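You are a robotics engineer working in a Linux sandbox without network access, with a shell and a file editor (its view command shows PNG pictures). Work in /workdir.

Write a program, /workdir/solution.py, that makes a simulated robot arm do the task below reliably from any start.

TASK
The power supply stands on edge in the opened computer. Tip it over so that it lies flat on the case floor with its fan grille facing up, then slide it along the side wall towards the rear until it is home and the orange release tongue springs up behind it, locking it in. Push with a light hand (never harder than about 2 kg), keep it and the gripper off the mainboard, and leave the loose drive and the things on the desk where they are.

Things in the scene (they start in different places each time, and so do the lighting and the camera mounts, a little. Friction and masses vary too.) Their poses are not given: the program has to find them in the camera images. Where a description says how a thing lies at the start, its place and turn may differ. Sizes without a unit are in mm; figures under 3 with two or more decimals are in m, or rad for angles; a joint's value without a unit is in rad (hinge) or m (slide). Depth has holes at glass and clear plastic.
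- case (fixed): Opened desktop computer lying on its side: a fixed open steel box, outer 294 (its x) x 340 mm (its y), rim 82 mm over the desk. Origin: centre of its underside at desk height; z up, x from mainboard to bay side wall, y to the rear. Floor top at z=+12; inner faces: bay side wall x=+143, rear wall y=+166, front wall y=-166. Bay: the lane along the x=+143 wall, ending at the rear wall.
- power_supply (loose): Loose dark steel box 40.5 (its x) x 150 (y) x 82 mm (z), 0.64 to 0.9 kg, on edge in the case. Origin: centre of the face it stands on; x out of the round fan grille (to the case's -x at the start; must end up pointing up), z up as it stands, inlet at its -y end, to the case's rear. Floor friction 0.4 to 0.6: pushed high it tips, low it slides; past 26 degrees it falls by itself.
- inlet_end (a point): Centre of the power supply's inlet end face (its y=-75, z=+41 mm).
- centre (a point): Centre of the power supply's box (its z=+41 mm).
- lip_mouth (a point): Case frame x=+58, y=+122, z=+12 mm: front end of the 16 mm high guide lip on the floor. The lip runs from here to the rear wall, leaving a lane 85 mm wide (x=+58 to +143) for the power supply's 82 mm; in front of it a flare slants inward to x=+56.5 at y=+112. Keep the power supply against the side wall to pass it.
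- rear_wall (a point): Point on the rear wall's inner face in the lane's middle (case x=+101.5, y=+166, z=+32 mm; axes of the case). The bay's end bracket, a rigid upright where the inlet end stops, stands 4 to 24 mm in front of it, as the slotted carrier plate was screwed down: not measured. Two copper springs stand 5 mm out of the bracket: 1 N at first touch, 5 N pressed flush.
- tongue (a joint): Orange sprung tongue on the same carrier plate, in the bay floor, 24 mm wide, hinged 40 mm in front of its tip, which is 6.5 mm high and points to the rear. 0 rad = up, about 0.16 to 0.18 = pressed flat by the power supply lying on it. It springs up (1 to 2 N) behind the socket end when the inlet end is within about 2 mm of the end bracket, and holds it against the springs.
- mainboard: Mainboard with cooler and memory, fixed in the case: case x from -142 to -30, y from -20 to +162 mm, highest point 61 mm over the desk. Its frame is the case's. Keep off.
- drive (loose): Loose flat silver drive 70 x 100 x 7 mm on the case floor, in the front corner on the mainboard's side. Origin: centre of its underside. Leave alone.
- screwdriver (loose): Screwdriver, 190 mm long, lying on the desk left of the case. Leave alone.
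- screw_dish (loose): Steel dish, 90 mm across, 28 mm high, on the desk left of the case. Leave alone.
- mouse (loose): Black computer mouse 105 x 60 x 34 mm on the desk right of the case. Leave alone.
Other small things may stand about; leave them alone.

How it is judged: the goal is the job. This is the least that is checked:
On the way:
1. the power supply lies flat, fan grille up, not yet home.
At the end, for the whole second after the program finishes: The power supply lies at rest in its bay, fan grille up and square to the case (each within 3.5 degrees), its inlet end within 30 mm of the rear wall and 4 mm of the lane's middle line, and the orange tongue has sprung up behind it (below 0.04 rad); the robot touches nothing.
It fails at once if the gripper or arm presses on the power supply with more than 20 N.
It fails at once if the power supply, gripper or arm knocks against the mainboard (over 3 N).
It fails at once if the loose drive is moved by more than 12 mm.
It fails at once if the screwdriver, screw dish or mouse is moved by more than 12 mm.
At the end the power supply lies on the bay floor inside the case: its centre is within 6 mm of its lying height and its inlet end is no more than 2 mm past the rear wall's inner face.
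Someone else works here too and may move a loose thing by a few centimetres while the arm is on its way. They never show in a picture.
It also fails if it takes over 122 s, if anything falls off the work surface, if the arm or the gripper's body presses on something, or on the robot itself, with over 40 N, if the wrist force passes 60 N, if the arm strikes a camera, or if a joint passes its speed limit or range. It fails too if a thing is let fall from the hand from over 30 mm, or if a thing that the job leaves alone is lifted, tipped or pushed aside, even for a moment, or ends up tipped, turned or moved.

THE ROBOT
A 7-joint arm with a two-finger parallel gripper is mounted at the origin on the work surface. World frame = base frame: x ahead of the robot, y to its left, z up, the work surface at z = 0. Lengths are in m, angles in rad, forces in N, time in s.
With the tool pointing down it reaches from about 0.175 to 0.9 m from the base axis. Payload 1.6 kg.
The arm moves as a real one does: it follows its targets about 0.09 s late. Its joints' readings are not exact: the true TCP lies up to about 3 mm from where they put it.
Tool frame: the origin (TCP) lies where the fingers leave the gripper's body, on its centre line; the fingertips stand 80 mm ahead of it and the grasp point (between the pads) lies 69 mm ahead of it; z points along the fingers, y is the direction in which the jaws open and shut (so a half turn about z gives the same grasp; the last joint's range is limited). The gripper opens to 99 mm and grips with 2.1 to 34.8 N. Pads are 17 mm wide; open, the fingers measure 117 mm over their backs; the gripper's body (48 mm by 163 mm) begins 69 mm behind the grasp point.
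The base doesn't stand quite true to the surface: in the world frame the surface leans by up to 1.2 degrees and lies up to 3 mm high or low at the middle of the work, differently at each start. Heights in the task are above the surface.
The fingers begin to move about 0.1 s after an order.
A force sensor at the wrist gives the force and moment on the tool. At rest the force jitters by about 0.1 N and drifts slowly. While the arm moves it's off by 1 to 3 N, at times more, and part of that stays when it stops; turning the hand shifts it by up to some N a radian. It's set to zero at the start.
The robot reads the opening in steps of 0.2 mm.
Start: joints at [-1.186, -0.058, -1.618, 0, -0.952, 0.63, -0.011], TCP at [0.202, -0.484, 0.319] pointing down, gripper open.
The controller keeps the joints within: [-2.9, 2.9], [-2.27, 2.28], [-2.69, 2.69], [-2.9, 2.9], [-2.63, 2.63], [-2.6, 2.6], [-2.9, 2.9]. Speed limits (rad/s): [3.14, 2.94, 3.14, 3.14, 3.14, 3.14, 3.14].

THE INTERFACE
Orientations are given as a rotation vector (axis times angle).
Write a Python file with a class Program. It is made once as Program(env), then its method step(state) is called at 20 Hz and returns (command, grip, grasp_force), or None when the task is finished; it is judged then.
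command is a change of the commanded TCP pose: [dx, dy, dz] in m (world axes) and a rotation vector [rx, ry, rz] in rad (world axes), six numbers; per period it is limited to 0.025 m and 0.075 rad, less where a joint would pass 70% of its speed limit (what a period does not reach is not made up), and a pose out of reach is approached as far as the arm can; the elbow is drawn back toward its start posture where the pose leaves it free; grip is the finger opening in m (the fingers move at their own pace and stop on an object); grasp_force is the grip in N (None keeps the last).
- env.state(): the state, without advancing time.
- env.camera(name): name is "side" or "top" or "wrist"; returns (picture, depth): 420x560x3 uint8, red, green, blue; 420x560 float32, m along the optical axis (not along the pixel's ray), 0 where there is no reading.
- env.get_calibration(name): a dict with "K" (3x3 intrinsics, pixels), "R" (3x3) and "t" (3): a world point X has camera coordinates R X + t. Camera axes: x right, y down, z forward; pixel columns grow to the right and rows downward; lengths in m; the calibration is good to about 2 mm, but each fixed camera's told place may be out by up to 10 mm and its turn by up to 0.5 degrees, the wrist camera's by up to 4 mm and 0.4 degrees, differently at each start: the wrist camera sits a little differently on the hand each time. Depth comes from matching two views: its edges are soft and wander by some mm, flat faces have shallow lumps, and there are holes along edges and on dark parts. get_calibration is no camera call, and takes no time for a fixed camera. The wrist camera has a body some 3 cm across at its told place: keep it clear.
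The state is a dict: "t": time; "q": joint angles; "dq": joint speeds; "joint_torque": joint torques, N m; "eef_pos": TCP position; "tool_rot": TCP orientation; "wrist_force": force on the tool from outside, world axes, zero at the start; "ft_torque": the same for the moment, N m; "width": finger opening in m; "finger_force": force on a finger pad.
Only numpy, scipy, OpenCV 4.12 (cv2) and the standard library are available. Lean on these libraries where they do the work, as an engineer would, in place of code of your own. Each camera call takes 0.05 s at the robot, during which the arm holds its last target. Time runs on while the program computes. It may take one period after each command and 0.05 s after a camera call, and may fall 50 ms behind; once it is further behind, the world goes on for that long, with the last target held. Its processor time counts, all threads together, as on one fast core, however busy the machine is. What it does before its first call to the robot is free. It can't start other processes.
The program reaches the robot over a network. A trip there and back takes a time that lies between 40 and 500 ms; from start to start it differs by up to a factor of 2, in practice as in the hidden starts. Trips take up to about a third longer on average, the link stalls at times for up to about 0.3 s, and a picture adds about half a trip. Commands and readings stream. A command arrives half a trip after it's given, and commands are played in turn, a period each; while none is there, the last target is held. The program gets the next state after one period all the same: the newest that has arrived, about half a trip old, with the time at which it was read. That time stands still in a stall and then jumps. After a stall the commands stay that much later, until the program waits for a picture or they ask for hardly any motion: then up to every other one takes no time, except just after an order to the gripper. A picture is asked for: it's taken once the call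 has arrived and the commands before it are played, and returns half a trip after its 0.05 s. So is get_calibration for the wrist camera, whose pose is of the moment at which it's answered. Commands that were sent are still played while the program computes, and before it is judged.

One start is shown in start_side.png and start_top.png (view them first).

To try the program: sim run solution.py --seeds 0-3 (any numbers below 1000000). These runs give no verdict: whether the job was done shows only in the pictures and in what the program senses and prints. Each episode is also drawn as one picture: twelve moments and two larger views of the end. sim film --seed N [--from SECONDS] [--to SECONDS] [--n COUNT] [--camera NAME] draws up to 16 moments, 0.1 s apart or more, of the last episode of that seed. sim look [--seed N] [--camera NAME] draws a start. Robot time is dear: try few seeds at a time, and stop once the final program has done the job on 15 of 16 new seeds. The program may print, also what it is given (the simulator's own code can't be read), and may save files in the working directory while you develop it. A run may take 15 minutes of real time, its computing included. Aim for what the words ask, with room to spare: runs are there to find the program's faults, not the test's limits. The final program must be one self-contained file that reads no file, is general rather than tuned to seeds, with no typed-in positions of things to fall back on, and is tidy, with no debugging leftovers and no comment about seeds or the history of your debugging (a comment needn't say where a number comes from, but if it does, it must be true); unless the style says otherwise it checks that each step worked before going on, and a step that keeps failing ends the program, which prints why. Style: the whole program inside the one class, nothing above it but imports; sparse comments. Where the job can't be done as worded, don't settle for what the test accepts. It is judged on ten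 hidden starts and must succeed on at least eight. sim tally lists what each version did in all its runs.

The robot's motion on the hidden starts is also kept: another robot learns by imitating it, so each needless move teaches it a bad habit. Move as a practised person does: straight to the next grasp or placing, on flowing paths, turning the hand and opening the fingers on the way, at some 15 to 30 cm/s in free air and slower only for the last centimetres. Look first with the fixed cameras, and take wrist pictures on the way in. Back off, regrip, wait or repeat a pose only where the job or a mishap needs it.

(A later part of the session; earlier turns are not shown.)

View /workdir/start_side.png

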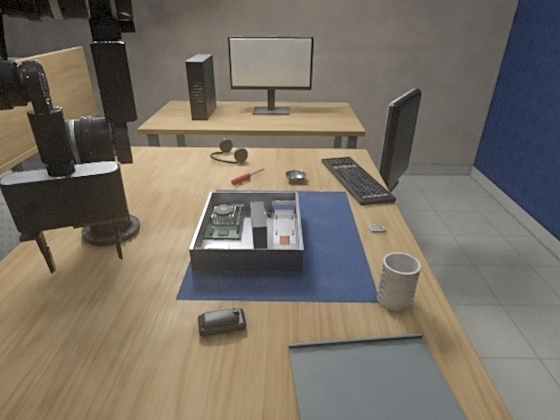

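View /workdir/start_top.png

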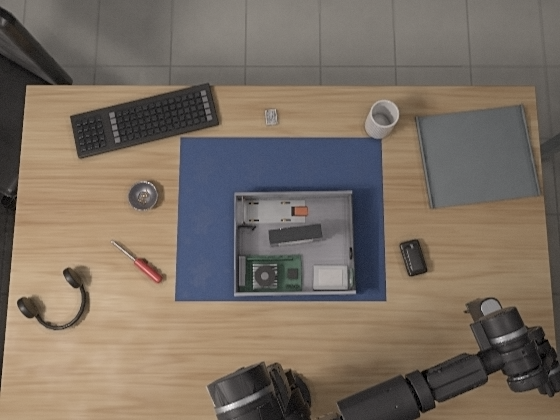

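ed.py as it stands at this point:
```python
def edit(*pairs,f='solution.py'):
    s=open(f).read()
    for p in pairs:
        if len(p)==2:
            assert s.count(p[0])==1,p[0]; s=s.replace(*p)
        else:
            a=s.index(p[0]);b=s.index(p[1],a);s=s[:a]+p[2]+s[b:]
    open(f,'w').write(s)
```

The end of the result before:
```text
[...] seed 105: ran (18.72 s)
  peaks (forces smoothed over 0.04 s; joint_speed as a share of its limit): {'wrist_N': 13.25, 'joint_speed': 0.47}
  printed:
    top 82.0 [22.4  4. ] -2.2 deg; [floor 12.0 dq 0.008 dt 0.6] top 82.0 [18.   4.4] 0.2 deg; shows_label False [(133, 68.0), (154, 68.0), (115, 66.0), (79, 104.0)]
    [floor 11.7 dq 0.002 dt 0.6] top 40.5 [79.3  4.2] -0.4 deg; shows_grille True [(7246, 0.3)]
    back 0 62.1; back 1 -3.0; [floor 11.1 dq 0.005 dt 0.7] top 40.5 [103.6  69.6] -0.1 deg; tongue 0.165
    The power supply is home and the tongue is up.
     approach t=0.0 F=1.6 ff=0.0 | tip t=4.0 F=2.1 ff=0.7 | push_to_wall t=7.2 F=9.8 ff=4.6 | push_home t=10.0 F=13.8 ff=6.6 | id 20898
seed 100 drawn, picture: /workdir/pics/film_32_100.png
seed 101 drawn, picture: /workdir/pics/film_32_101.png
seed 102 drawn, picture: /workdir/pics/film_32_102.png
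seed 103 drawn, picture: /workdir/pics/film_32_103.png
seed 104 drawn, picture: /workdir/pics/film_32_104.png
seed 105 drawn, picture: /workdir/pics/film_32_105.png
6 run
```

```bash
cd /workdir; cat > chk.py <<'E'
import pickle,glob,cv2,numpy as np
from solution import Program
np.set_printoptions(precision=2,suppress=True)
p=Program(None);T=[]
for f in sorted(glob.glob('data/r_*')):
    L,V=pickle.load(open(f,'rb'));v=V[0];c,y=p.find_standing(v)
    out,al,up=p.about_supply(v,c,y);face=(abs(out+20.25)<6)&(abs(up-41)<20)
    s=np.array([np.median(v[0][face&(abs(al-k)<7)]) for k in(-36,-65,36,65)])
    w=V[1];c2,y2=p.find_lying(w);out,al,up=p.about_supply(w,c2,y2);g=np.float32(w[0].mean(2));k=cv2.morphologyEx(g,cv2.MORPH_GRADIENT,np.ones((5,5)))/(g+10)
    d=(np.hypot(out,al+22)<28)&(abs(up-40.5)<6);e=(abs(al+66)<4)&(abs(out)<30)&(abs(up-40.5)<6)
    print(f,s[::2]/s[1::2],np.percentile(k[d],[50,80]),np.percentile(k[e],[50,80]))
    T.append(np.hstack([v[0][60:360,140:290,::-1],cv2.resize(w[0][...,::-1],(400,300))[:,20:320]]))
T+=[0*T[0]]*(-len(T)%4)
cv2.imwrite('pics/a.png',np.vstack([np.hstack(T[i:i+4]) for i in range(0,len(T),4)]))
E
python3 chk.py; cat solution.py
```

View /workdir/pics/a.png

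```text
data/r_10841.pkl [1.41 1.42] [0.53 0.86] [0.16 0.19]
data/r_109.pkl [1.02 1.08] [0.52 0.91] [0.18 0.21]
data/r_12970.pkl [0.93 0.95] [0.56 1.11] [0.1  0.13]
data/r_13605.pkl [0.97 0.95] [0.44 0.75] [0.13 0.15]
data/r_1480.pkl [1.35 1.47] [0.36 0.59] [0.08 0.11]
data/r_17344.pkl [0.95 1.06] [0.54 0.93] [0.19 0.22]
data/r_20898.pkl [1.   0.63] [0.3  0.51] [0.11 0.17]
data/r_21658.pkl [1.02 1.  ] [0.54 0.95] [0.18 0.21]
data/r_22073.pkl [0.95 1.02] [0.45 0.76] [0.18 0.21]
data/r_24717.pkl [1.63 1.47] [0.51 0.85] [0.19 0.23]
data/r_3315.pkl [0.95 1.06] [0.47 0.79] [0.14 0.18]
data/r_3395.pkl [0.91 0.71] [0.56 0.98] [0.14 0.17]
data/r_4139.pkl [1.39 1.41] [0.63 1.04] [0.27 0.33]
data/r_6677.pkl [1.53 1.55] [0.55 0.93] [0.19 0.23]
import cv2
import numpy as np
from scipy.ndimage import convolve1d
from scipy.spatial.transform import Rotation


class Program:
    """Tips the power supply over, pushes it to the side wall and slides it home.

    A supply that faces the wrong way or has no room to fall is first stood right.
    Pushes use the back of one half-open finger: it gives way at twice the grip
    force, which caps the push however late the readings arrive.
    Lengths are in mm, angles in rad, places in the case's frame unless noted.
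    """

    PERIOD = 0.05
    FLOOR, SIDE_WALL, END_WALL, LANE, FLARE = 12.0, 143.0, 166.0, 101.5, 112.0
    BRACKET_GAP = (24.0, 4.0)
    THICK, LONG, TALL = 40.5, 150.0, 82.0
    FINGER_LENGTH, FINGER_THICK, FINGER_EDGE = 80.0, 7.0, 7.2
    OPEN, STRADDLE, HALF_OPEN = 99.0, 62.0, 30.0
    CARRY_GRIP, WALL_GRIP, HOME_GRIP, FIRM_GRIP = 7.5, 4.5, 6.5, 7.5
    PUSH_Z, OVER_LYING_Z, OVER_STANDING_Z = 34.0, 70.0, 112.0
    FREE_SPEED, TURN_SPEED, JAW_SPEED = 200.0, 1.3, 160.0

    class Failure(Exception):
        pass

    def __init__(self, env):
        self.env = env
        self.grip = self.WALL_GRIP
        self.across = np.pi / 2  # hand yaw at which the jaws move across the lane
        self.job = self.run()

    def step(self, state):
        self.state = state
        try:
            return next(self.job, None)
        except self.Failure as why:
            print("Giving up:", why)
            return None

    # The job

    def run(self):
        self.read_start_pose()
        centre, yaw = self.survey()
        centre, yaw = yield from self.lay_flat(centre, yaw)
        for grip in (self.HOME_GRIP, self.FIRM_GRIP):
            if not self.in_lane(centre, yaw):
                centre = yield from self.push_to_wall(centre, yaw)
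            yield from self.push_home(centre, grip)
            view = yield from self.wrist_view()
            centre, yaw = self.need(self.find_lying(view), "lost sight of the power supply")
            if self.in_lane(centre, yaw) and self.is_locked(view, centre):
                print("The power supply is home and the tongue is up.")
                return
        raise self.Failure(f"the power supply stops {self.inlet_gap(centre):.0f} mm from the rear"
                           " wall without locking")

    def lay_flat(self, centre, yaw):
        for _ in range(4):
            view = yield from self.approach(centre, yaw)
            lying = self.find_lying(view)
            if lying is None:
                standing = self.find_standing(view)
                backwards = self.shows_label(view, *standing) if standing else None
                centre, yaw = self.need(standing or self.find_standing(view, slack=70),
                                        "the power supply neither stands nor lies flat")
                if backwards is None:  # moved out of clear view: look again from there
                    continue
                if backwards:
                    yaw += -np.pi if self.across < np.pi else np.pi
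                if not self.can_tip(centre, yaw):
                    centre, yaw, placed = yield from self.stand_right(centre, yaw)
                    if not placed:
                        continue
                yield from self.tip(centre, yaw)
                view = yield from self.wrist_view()
                lying = self.find_lying(view)
            if lying is not None:
                if not self.shows_grille(view, *lying):
                    raise self.Failure("the power supply lies flat, but no grille shows on top")
                return lying
        raise self.Failure("could not stand the power supply right and tip it over")

    def approach(self, centre, yaw):
        """Looks from above the tipping spot, where the face to be pushed shows too."""
        x, y = centre - (75 + self.wrist_place[1] * np.sin(self.across)) * self.axes(yaw)[0]
        yield from self.move((self.at((x, max(y, -25)), 170, self.across + yaw, self.OPEN), 280),
                             blend=0.6)
        return (yield from self.wrist_view(calibrate=True))

    def can_tip(self, centre, yaw):
        """Would it land on the tongue, clear of walls and lip, with room for the fingers?"""
        near, far, end = self.THICK / 2, self.THICK / 2 + self.TALL, self.LONG / 2
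        x, y = (centre + [[near, end], [near, -end], [far, end], [far, -end]] @ self.axes(yaw)).T
        return (abs(yaw) < 0.22 and centre[0] > 3 and x.max() < self.SIDE_WALL - 4
                and y.max() < self.FLARE - 5 and y.min() > -self.END_WALL + 55)

    def stand_right(self, centre, yaw):
        """Lifts the supply a little and stands it square, its grille to the mainboard."""
        skew = self.fold(yaw)
        hand = self.across + skew
        low = self.FLOOR + self.TALL - 26
        yield from self.move((self.at(centre, self.OVER_STANDING_Z, hand, self.STRADDLE), 200),
                             (self.at(centre, low, hand, self.STRADDLE), 110))
        self.grip = self.CARRY_GRIP
        shut = self.THICK - 6
        yield from self.move((self.at(centre, low, hand, shut), 100), blend=0.5)
        held = yield from self.wait(1.2, until=self.holding)
        if held:
            goal = np.array([self.SIDE_WALL - self.TALL - self.THICK / 2 - 9, -10])
            high = low + 22
            square = hand - yaw
            legs = [(self.at(centre, high, hand, shut), 60)]
            if abs(yaw) > np.pi / 2:  # the half turn needs the room between board and side wall
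                for heading in self.across - np.sign(yaw) * np.array([0.4, np.pi - 0.4]):
                    legs.append((self.at((45, -30), high, heading, shut), 120))
            yield from self.move(*legs, (self.at(goal, high, square, shut), 120),
                                 (self.at(goal, low + 4, square, shut), 60),
                                 (self.at(goal, low - 0.3, square, shut), 20))
            held = self.holding()
            centre, skew, hand, self.across = goal, 0.0, square, square
        yield from self.move((self.at(centre, low, hand, self.THICK + 12), 100))
        yield from self.wait(0.1)
        self.lead_in = [(self.at(centre, self.OVER_STANDING_Z, hand, self.THICK + 12), 150)]
        if held:
            self.lead_in.append((self.at(centre - [15, 0], self.OVER_STANDING_Z + 3, hand,
                                         self.THICK + 12), 150))
        return centre, skew, held

    def tip(self, centre, yaw):
        """Pushes high on the grille face, along the arc about the far bottom edge."""
        out = self.axes(yaw)[0]
        pivot = centre + (self.THICK / 2 - self.reach(self.HALF_OPEN)) * out
        height = self.TALL - 17

        def pose(ahead, z):
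            return self.at(pivot + ahead * out, z, self.across + yaw, self.HALF_OPEN)

        arc = [self.axes(a) @ [-self.THICK, height] for a in np.linspace(0, 0.62, 8)]
        self.grip = self.WALL_GRIP
        yield from self.move((pose(-self.THICK - 13, self.OVER_STANDING_Z), self.FREE_SPEED),
                             (pose(-self.THICK - 9, self.FLOOR + height), 120),
                             *[(pose(ahead, self.FLOOR + z), 50) for ahead, z in arc])
        yield from self.wait(0.2)

    def push_to_wall(self, centre, yaw):
        """Pushes the long side, nearer the end that lags, until the wall squares it."""
        along = np.clip(170 * yaw, -30, 30)
        x, y = centre + [-self.TALL / 2, along] @ self.axes(yaw)
        stop = self.SIDE_WALL - self.TALL

        def pose(face, z=self.PUSH_Z):
            return self.at((face - self.reach(self.HALF_OPEN), y), z, self.across, self.HALF_OPEN)

        self.lead_in += [(pose(x - 9, self.OVER_LYING_Z), 150), (pose(x - 7), 110)]
        for grip in (self.WALL_GRIP, self.HOME_GRIP):
            stopped = yield from self.press(grip, (pose(max(x, stop)), 40), (pose(stop + 9), 20))
            if stopped and abs(self.finger_back(0) - stop) < 5:
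                self.lead_in = [(pose(stop - 10), 80)]
                return np.array([stop + self.TALL / 2, min(centre[1], y - along)])
        raise self.Failure("the power supply does not come up against the side wall")

    def push_home(self, centre, grip):
        """Pushes the socket end off centre, so that the inlet end hugs the side wall."""
        start = centre[1] - self.LONG / 2
        earliest, latest = self.END_WALL - self.LONG - np.array(self.BRACKET_GAP)
        wide = 44
        narrow = np.clip(start + self.END_WALL - 45, 4, wide)
        x = self.LANE - 9

        def pose(aside, face, z=self.PUSH_Z, width=wide):
            return self.at((x + aside, face - self.reach(width)), z, np.pi, width)

        above = pose(0, start - 12, self.OVER_LYING_Z, narrow)
        if self.lead_in:  # rise beside the supply before cutting across its corner
            beside = self.lead_in[-1][0]
            risen = beside + 0.15 * (above - beside)
            risen[:3] = beside[:3] + self.turn.apply([0, -25, self.OVER_LYING_Z - self.PUSH_Z])
            self.lead_in.append((risen, self.FREE_SPEED))
        self.lead_in += [(above, self.FREE_SPEED), (pose(0, start - 8, self.PUSH_Z - 1, narrow), 110)]
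        yield from self.press(grip, (pose(0, start, width=narrow), 40),
                              (pose(0.5, max(start, earliest)), 40), (pose(0.5, latest + 11), 15),
                              side_load=(-1, 0, 1))
        end = self.finger_back(1)
        yield from self.move((pose(0, end - 12), 70),
                             (pose(0, end - 14, self.OVER_LYING_Z), 150),
                             (pose(-40, end + 35, 120), self.FREE_SPEED), blend=0.4)

    def in_lane(self, centre, yaw):
        return (abs(centre[0] - self.LANE) < 4 and abs(yaw) < 0.05
                and centre[1] + self.LONG / 2 > self.FLARE + 14)

    def inlet_gap(self, centre):
        return self.END_WALL - centre[1] - self.LONG / 2

    def is_locked(self, view, centre):
        return self.inlet_gap(centre) < 30 and self.tongue_slope(view) > 0.125

    def need(self, found, why):
        if found is None:
            raise self.Failure(why)
        return found

    # Motion. A pose is (fingertip x, y, z, lean x, y, yaw, opening) in the world.

    def read_start_pose(self):
        mount = self.env.get_calibration("wrist")
        tcp, tool = self.tool_frame(self.env.state())
        self.wrist_k = mount["K"]
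        self.wrist_turn = tool.T @ mount["R"].T
        self.wrist_place = tool.T @ (-1000 * mount["R"].T @ mount["t"] - tcp)
        yaw = np.arctan2(tool[1, 0], tool[0, 0]) % (2 * np.pi)
        self.pose = np.r_[tcp + self.FINGER_LENGTH * tool[:, 2], 0, 0, yaw, self.OPEN]
        self.lead_in = []  # legs that the next move flows out of

    def at(self, xy, z, yaw, width):
        heading, lean_x, lean_y = self.turn.as_euler("zxy")
        return np.r_[self.origin + self.turn.apply([*xy, z]), lean_x, lean_y, heading + yaw, width]

    def plan(self, legs, blend=0.3):
        """Poses, one a period, through (pose, speed) legs with rounded corners.

        Also gives each pose's time from the end of the lead-in.
        """
        poses, times = [self.pose], [0.0]
        for pose, speed in [*self.lead_in, *legs]:
            change = abs(pose - poses[-1])
            times.append(times[-1] + max(np.linalg.norm(change[:3]) / speed, 1e-3,
                                         change[5] / self.TURN_SPEED, change[6] / self.JAW_SPEED))
            poses.append(pose)
        led_in, self.lead_in = times[len(self.lead_in)], []
        half = round(blend / self.PERIOD / 2)
        clock = self.PERIOD * np.arange(1 - half, times[-1] / self.PERIOD + half + 1)
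        path = np.column_stack([np.interp(clock, times, axis) for axis in np.transpose(poses)])
        window = np.hanning(2 * half + 3)
        return convolve1d(path, window / window.sum(), axis=0, mode="nearest"), clock - led_in

    def move(self, *legs, blend=0.3):
        for pose in self.plan(legs, blend)[0]:
            yield self.command(pose)

    def wait(self, seconds, until=None):
        for _ in range(round(seconds / self.PERIOD)):
            if until and until():
                return True
            yield self.command(self.pose)
        return False

    def press(self, grip, *legs, side_load=(0, 0, 0)):
        """Pushes along the legs; True once the finger gives way.

        On axes with a side load, the path yields so as to feel just that force:
        a wedged finger would spend the capped push on friction.
        """
        free, trim = [], np.zeros(3)
        for pose, time in zip(*self.plan(legs)):
            force = self.turn.inv().apply(self.state["wrist_force"])
            if time > 0:
                self.grip = grip
            if time < 0.2:
                free = [*free[-5:], force]
            elif time > 0.5 and self.giving_way():
                return True
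            else:
                excess = (force - np.mean(free, axis=0) - side_load) * np.not_equal(side_load, 0)
                trim = np.clip(trim + 0.35 * self.PERIOD * excess, [-1.5, 0, -1], [0.5, 0, 3])
            yield self.command(pose + np.r_[self.turn.apply(trim), 0, 0, 0, 0])
        return (yield from self.wait(1.0, until=self.giving_way))

    def command(self, pose):
        (old_tcp, old_turn), (tcp, turn) = self.tcp_of(self.pose), self.tcp_of(pose)
        self.pose = pose
        change = np.r_[(tcp - old_tcp) / 1000, (turn * old_turn.inv()).as_rotvec()]
        return change, pose[6] / 1000, self.grip

    def tcp_of(self, pose):
        turn = Rotation.from_euler("zxy", pose[[5, 3, 4]]) * Rotation.from_euler("x", np.pi)
        return pose[:3] - turn.apply([0, 0, self.FINGER_LENGTH]), turn

    def reach(self, width):
        return width / 2 + self.FINGER_THICK

    def finger_back(self, axis):
        """Measured place of the pushing finger's back along a case axis."""
        tcp, tool = self.tool_frame(self.state)
        tip = self.turn.inv().apply(tcp + self.FINGER_LENGTH * tool[:, 2] - self.origin)
        return tip[axis] + self.reach(1000 * self.state["width"])

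    def giving_way(self):
        return (self.state["finger_force"] > 0.9 * self.grip
                and 1000 * self.state["width"] < self.pose[6] - 1)

    def holding(self):
        return (self.state["finger_force"] > 0.7 * self.grip
                and abs(1000 * self.state["width"] - self.THICK) < 3)

    # Vision. A view is a picture with each pixel's point (NaN where depth is missing).

    def survey(self):
        """Finds the case and the standing supply roughly, with the top camera."""
        cal = self.env.get_calibration("top")
        for _ in range(3):
            picture, depth = self.env.camera("top")
            world = (self.unproject(depth, cal["K"]) - 1000 * cal["t"]) @ cal["R"]
            if self.find_case(world[depth > 0]):
                found = self.find_top((picture, self.to_case(world)), self.TALL, self.THICK, 14, 25)
                if found is not None:
                    return found
        raise self.Failure("cannot find the case with the power supply standing in it")

    def wrist_view(self, calibrate=False):
        yield from self.wait(0.25)
        for _ in range(3):
            picture, depth = self.env.camera("wrist")
            state = self.env.state()
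            if np.abs(state["dq"]).max() < 0.05:  # else picture and pose would not match
                break
        tcp, tool = self.tool_frame(state)
        points = self.unproject(depth, self.wrist_k) @ self.wrist_turn.T + self.wrist_place
        if calibrate:
            offset = self.mount_error(points)
            self.wrist_place, points = self.wrist_place - offset, points - offset
        world = points @ tool.T + tcp
        if calibrate:
            self.refine_case(world[::2, ::2].reshape(-1, 3))
        return picture, self.to_case(world)

    def mount_error(self, points):
        """The open fingers, seen in the tool's frame, show how far off the wrist camera sits."""
        x, y, _ = points[abs(points[..., 2] - 65) < 7].T
        pads = [side[abs(side - self.OPEN / 2) < 12] for side in (y, -y)]
        if min(map(len, pads)) < 50:
            return np.zeros(3)
        across = (np.percentile(pads[0], 15) - np.percentile(pads[1], 15)) / 2
        return np.clip([np.percentile(x, 25) + self.FINGER_EDGE, across, 0], -5, 5)

    def find_case(self, points):
        """Matches the rim's outline to a plan of what stands at rim height over the desk."""
        desk = points[abs(points[:, 2]) < 30][::20]
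        for _ in range(3):
            terms = np.c_[desk[:, :2], np.ones(len(desk))]
            plane = np.linalg.lstsq(terms, desk[:, 2], rcond=None)[0]
            desk = desk[abs(terms @ plane - desk[:, 2]) < 8]
        height = points[:, 2] - points[:, :2] @ plane[:2] - plane[2]
        x, y, _ = points[(height > 45) & (height < 100)].T
        cell, half = 5, 48
        counts, ys, xs = np.histogram2d(y, x, (np.arange(-600, 600, cell), np.arange(0, 1100, cell)))
        plan = cv2.GaussianBlur(np.float32(counts > 0), (0, 0), 1)
        rim = np.array([[1, 1], [-1, 1], [-1, -1], [1, -1]]) * [self.SIDE_WALL + 1, self.END_WALL + 2]
        matches = []
        for yaw in np.radians(np.arange(-40, 41, 2)):
            outline = np.zeros((2 * half + 1, 2 * half + 1), np.float32)
            cv2.polylines(outline, [np.int32(16 * (rim @ self.axes(yaw) / cell + half))], True, 1, shift=4)
            _, score, _, spot = cv2.minMaxLoc(cv2.matchTemplate(plan, outline, cv2.TM_CCORR))
            matches.append((score / outline.sum(), yaw, spot))
        score, yaw, (column, row) = max(matches)
        xy = np.array([xs[column + half], ys[row + half]]) + cell / 2
        self.origin = np.r_[xy, xy @ plane[:2] + plane[2]]
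        self.turn = Rotation.from_euler("zxy", [yaw, plane[1], -plane[0]])
        return score > 0.3

    def refine_case(self, world):
        """Point-to-plane fit of the floor and the walls' inner faces."""
        for band in (25, 10, 4, 3):
            points = self.to_case(world)
            x, y, z = points.T
            wall = (z > 30) & (z < 70)
            faces = [(2, self.FLOOR, (x > -20) & (x < 125) & (y > -145) & (y < 100)),
                     (0, self.SIDE_WALL, wall & (abs(y) < 120)),
                     (1, self.END_WALL, wall & (x > -40) & (x < 40)),
                     (1, -self.END_WALL, wall & (x > 0) & (x < 120))]
            rows, gaps = [], []
            for axis, level, region in faces:
                near = points[region & (abs(points[:, axis] - level) < band)]
                normal = np.broadcast_to(np.eye(3)[axis], near.shape)
                rows.append(np.c_[normal, np.cross(near, normal)])
                gaps.append(near[:, axis] - level)
            rows = np.vstack(rows)
            if rows[:, :3].sum(axis=0).min() < 30:
                raise self.Failure("cannot see the case's floor and walls from the wrist")
            shift = np.linalg.lstsq(rows, np.concatenate(gaps), rcond=None)[0]
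            self.origin = self.origin + self.turn.apply(shift[:3])
            self.turn = self.turn * Rotation.from_rotvec(shift[3:])

    def find_standing(self, view, slack=6):
        return self.find_top(view, self.TALL, self.THICK, 4, slack)

    def find_lying(self, view):
        return self.find_top(view, self.THICK, self.TALL, 4, 10)

    def find_top(self, view, height, width, band, slack):
        """Centre and yaw of a level face of the supply's size at this height, or None."""
        points = view[1]
        x, y, z = np.moveaxis(points, -1, 0)
        level = ((abs(z - self.FLOOR - height) < band) & (abs(x) < self.SIDE_WALL - 4)
                 & (abs(y) < self.END_WALL - 3))
        level = cv2.morphologyEx(np.uint8(level), cv2.MORPH_OPEN, np.ones((3, 3)))
        beside_finger = cv2.dilate(np.uint8(z > self.FLOOR + height + 32), np.ones((15, 15)))
        count, labels, stats, _ = cv2.connectedComponentsWithStats(level)
        for blob in range(1, count):
            if stats[blob, cv2.CC_STAT_AREA] < 200:
                continue
            outline = max(cv2.findContours(np.uint8(labels == blob), cv2.RETR_EXTERNAL,
                                           cv2.CHAIN_APPROX_NONE)[0], key=len)[:, 0]
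            clear = beside_finger[outline[:, 1], outline[:, 0]] == 0
            outline = np.float32(points[outline[:, 1], outline[:, 0], :2])
            centre, size, angle = cv2.minAreaRect(outline)
            extra = max(size) - self.LONG
            if abs(min(size) - width) > slack or not -slack < extra < max(self.BRACKET_GAP):
                continue
            # The face may merge with side wall and bracket: go by the two other edges.
            out, along = self.axes(self.fold(np.radians(angle + 90 * (size[0] > size[1]))))
            centre = centre - max(extra, 0) / 2 * along
            edge = outline[clear & ((outline - centre) @ out < band + 2 - min(size) / 2)]
            if len(edge) < 20:
                continue
            dx, dy, *on_edge = cv2.fitLine(edge, cv2.DIST_L1, 0, 0.01, 0.001).ravel()
            yaw = self.fold(float(np.arctan2(-dx, dy)))
            out = self.axes(yaw)[0]
            return centre + (np.subtract(on_edge, centre) @ out + width / 2) * out, yaw
        return None

    def tongue_slope(self, view):
        """Rise of the orange tongue towards its tip: 0.16 when up, 0 when flat or unseen."""
        picture, points = view
        x, y, z = np.moveaxis(points, -1, 0)
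        red, _, blue = np.moveaxis(np.float32(picture), -1, 0)
        orange = cv2.erode(np.uint8(red > 1.15 * blue + 8), np.ones((9, 9))) > 0
        tongue = orange & (abs(x - self.LANE) < 12) & (abs(y + 20) < 45) & (z < self.FLOOR + 9)
        if tongue.sum() < 100:
            return 0.0
        return np.polyfit(y[tongue], z[tongue], 1)[0]

    def shows_label(self, view, centre, yaw):
        """Is the white label, opposite the grille, on the mainboard's side? None if unseen."""
        out, along, up = self.about_supply(view, centre, yaw)
        face = (abs(out + self.THICK / 2) < 6) & (abs(up - self.TALL / 2) < 20)
        strips = [view[0][face & (abs(along - spot) < 7)] for spot in (-36, -65, 36, 65)]
        if min(map(len, strips)) < 40:
            return None
        shades = np.array([np.median(strip) for strip in strips])
        return np.all(shades[::2] > 1.25 * shades[1::2])

    def shows_grille(self, view, centre, yaw):
        """The grille's rings make sharp edges on the lying supply, towards its socket end."""
        out, along, up = self.about_supply(view, centre, yaw)
        disc = (np.hypot(out, along + 22) < 28) & (abs(up - self.THICK) < 6)
        grey = np.float32(view[0].mean(axis=2))
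        contrast = cv2.morphologyEx(grey, cv2.MORPH_GRADIENT, np.ones((5, 5))) / (grey + 10)
        return disc.any() and np.median(contrast[disc]) > 0.25

    def about_supply(self, view, centre, yaw):
        out, along = np.moveaxis((view[1][..., :2] - centre) @ self.axes(yaw).T, -1, 0)
        return out, along, view[1][..., 2] - self.FLOOR

    # Geometry

    def to_case(self, world):
        return (world - self.origin) @ self.turn.as_matrix()

    @staticmethod
    def tool_frame(state):
        return 1000 * np.asarray(state["eef_pos"]), Rotation.from_rotvec(state["tool_rot"]).as_matrix()

    @staticmethod
    def unproject(depth, k):
        row, column = np.indices(depth.shape)
        z = np.where(depth > 0, 1000 * depth, np.nan)
        return np.dstack([(column - k[0, 2]) / k[0, 0] * z, (row - k[1, 2]) / k[1, 1] * z, z])

    @staticmethod
    def axes(yaw):
        return np.array([[np.cos(yaw), np.sin(yaw)], [-np.sin(yaw), np.cos(yaw)]])

    @staticmethod
    def fold(yaw):
        return (yaw + np.pi / 2) % np.pi - np.pi / 2
```

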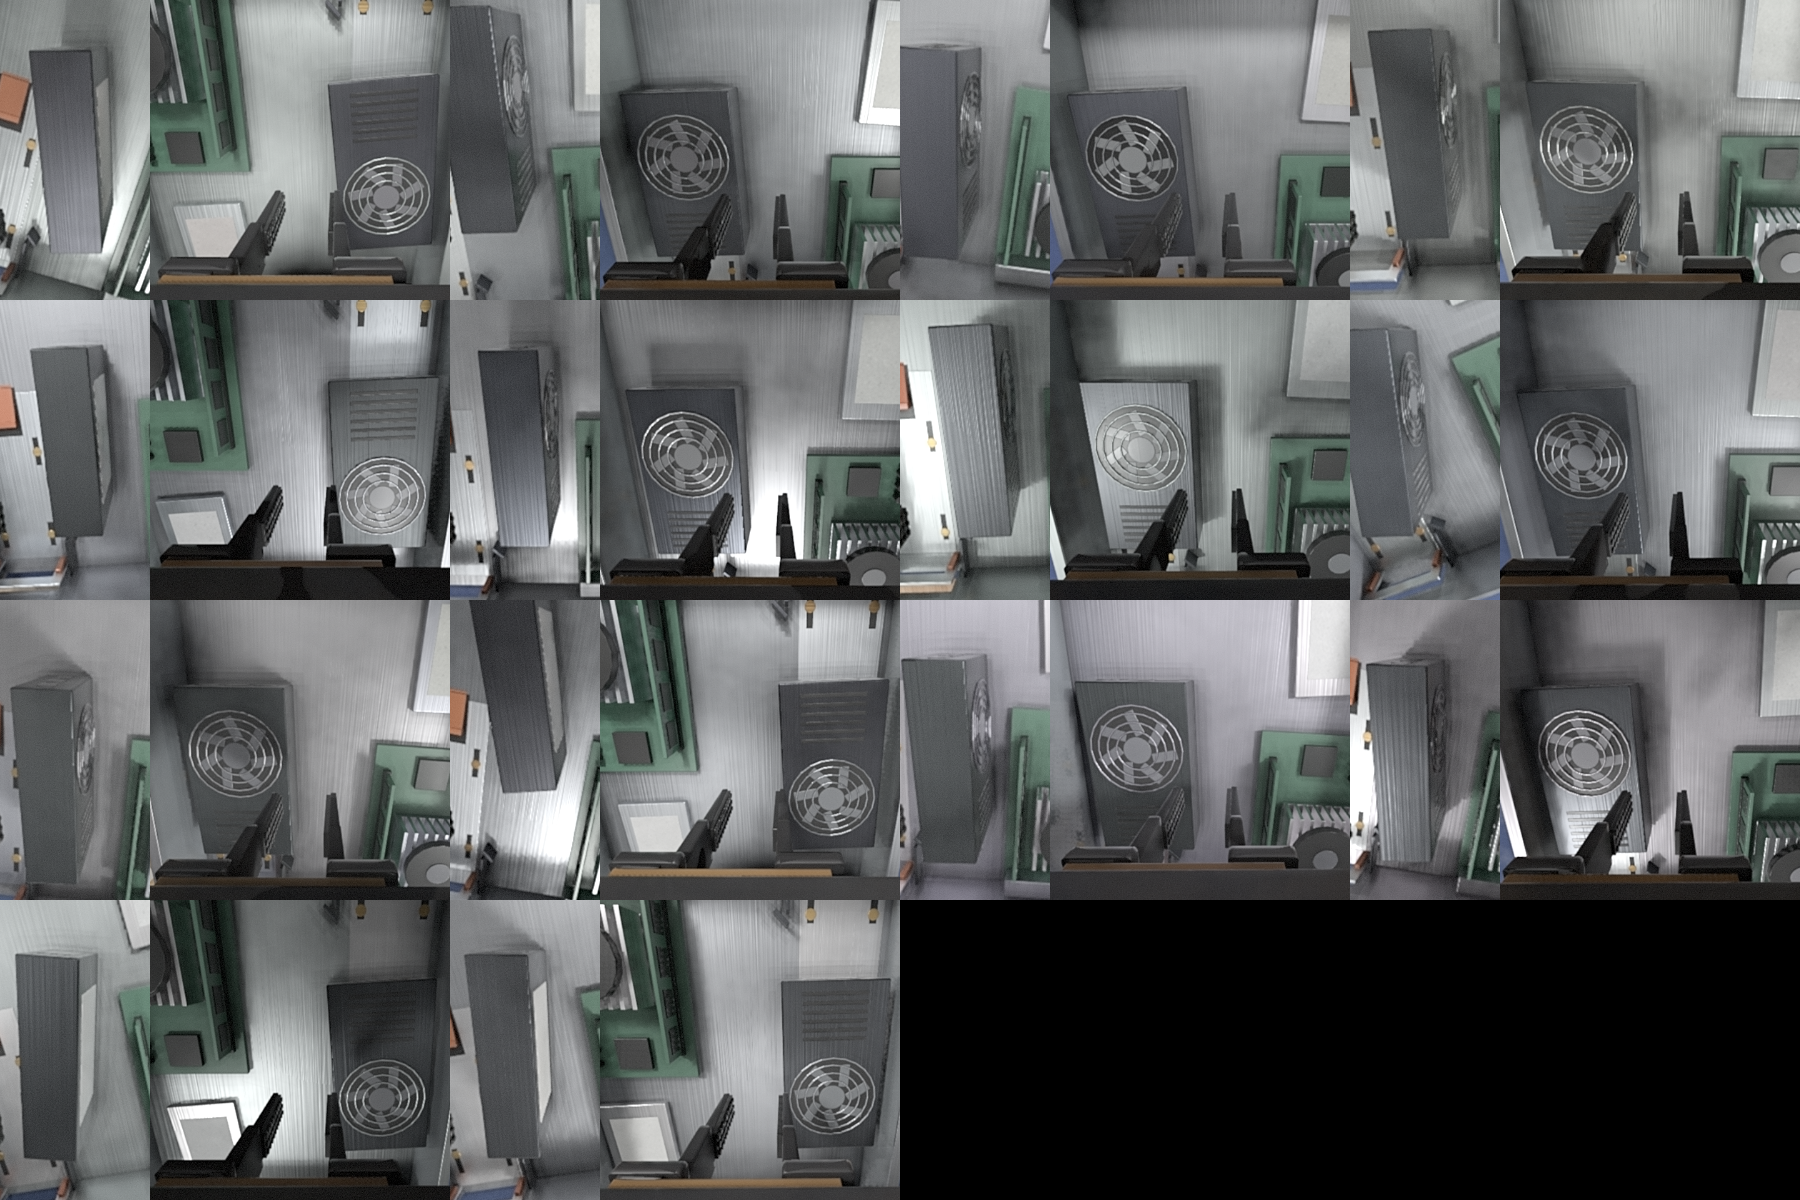

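```bash
cd /workdir; python3 - <<'E'
from ed import edit
edit(('1.25 * shades','1.17 * shades'),
('np.median(contrast[disc]) > 0.25','np.percentile(contrast[disc], 80) > 0.33'),
('''            cv2.polylines(outline, [np.int32(16 * (rim @ self.axes(yaw) / cell + half))], True, 1, shift=4)
''','''            corners = rim @ self.axes(yaw) / cell + half
            cv2.polylines(outline, [np.int32(16 * corners)], True, 1, shift=4)
'''),
('''        self.lead_in = []  # legs that the next move flows out of
''',''),
('''        self.job = self.run()''','''        self.lead_in = []  # legs that the next move flows out of
        self.job = self.run()'''),
('''        if len(edge) < 20''','''        if len(edge) < 20'''))
E
cat solution.py dbg_tail.py > exp.py; cat >> exp.py <<'E'
def survey(s):
    c,y=Base.survey(s); d=[40,-25] if s.id==17344 else [-35,30]; print('FAKE',d); return c+d,y+(.12 if d[0]>0 else -.15)
Program.survey=survey
E
sim run exp.py --seeds 2,29
```

```text
seed 2: ran (20.76 s, 0.05 s of it while the program computed)
  peaks (forces smoothed over 0.04 s; joint_speed as a share of its limit): {'wrist_N': 13.32, 'joint_speed': 0.48}
  printed:
    top 82.0 [ 8.4 -9.3] -0.1 deg; FAKE [40, -25]
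    [floor 12.0 dq 0.005 dt 0.5] top 82.0 [ 8.9 -9.4] 0.0 deg; shows_label None []
    [floor 12.0 dq 0.001 dt 0.5] top 82.0 [ 7.8 -8.5] 0.5 deg; shows_label False [(180, 67.0), (195, 82.0), (154, 86.0), (96, 85.0)]
    [floor 12.4 dq 0.002 dt 0.6] top 40.5 [69.7 -7.2] 1.2 deg; shows_grille True []
    back 0 62.3; back 1 8.4; [floor 13.0 dq 0.007 dt 0.6] top 40.5 [103.8  80.6] -0.1 deg; tongue 0.163
    The power supply is home and the tongue is up.
     approach t=0.0 F=2.1 ff=0.0 | tip t=5.3 F=2.7 ff=0.7 | push_to_wall t=8.4 F=11.1 ff=4.7 | push_home t=11.2 F=13.5 ff=6.6 | id 17344
seed 29: ran (23.28 s)
  peaks (forces smoothed over 0.04 s; joint_speed as a share of its limit): {'wrist_N': 13.68, 'joint_speed': 0.47}
  printed:
    top 82.0 [ 27.8 -59.2] -4.3 deg; FAKE [-35, 30]
    [floor 12.0 dq 0.003 dt 0.6] top 82.0 [ 22.5 -56. ] -6.9 deg; shows_label False [(356, 67.0), (431, 54.0), (293, 69.0), (253, 79.0)]
    [floor 11.7 dq 0.002 dt 0.8] top 40.5 [93.  -9.4] 0.2 deg; shows_grille True []
    back 0 60.9; back 1 -6.9; [floor 11.5 dq 0.005 dt 0.7] top 40.5 [102.2  66.3] 0.3 deg; tongue 0.178
    The power supply is home and the tongue is up.
     approach t=0.0 F=1.9 ff=0.0 | stand_right t=3.8 F=8.9 ff=7.5 | tip t=8.9 F=2.2 ff=7.5 | push_to_wall t=11.8 F=10.5 ff=4.6 | push_home t=14.4 F=13.7 ff=6.6 | id 23338
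seed 2 drawn, picture: /workdir/pics/film_34_2.png
seed 29 drawn, picture: /workdir/pics/film_34_29.png
2 run
```

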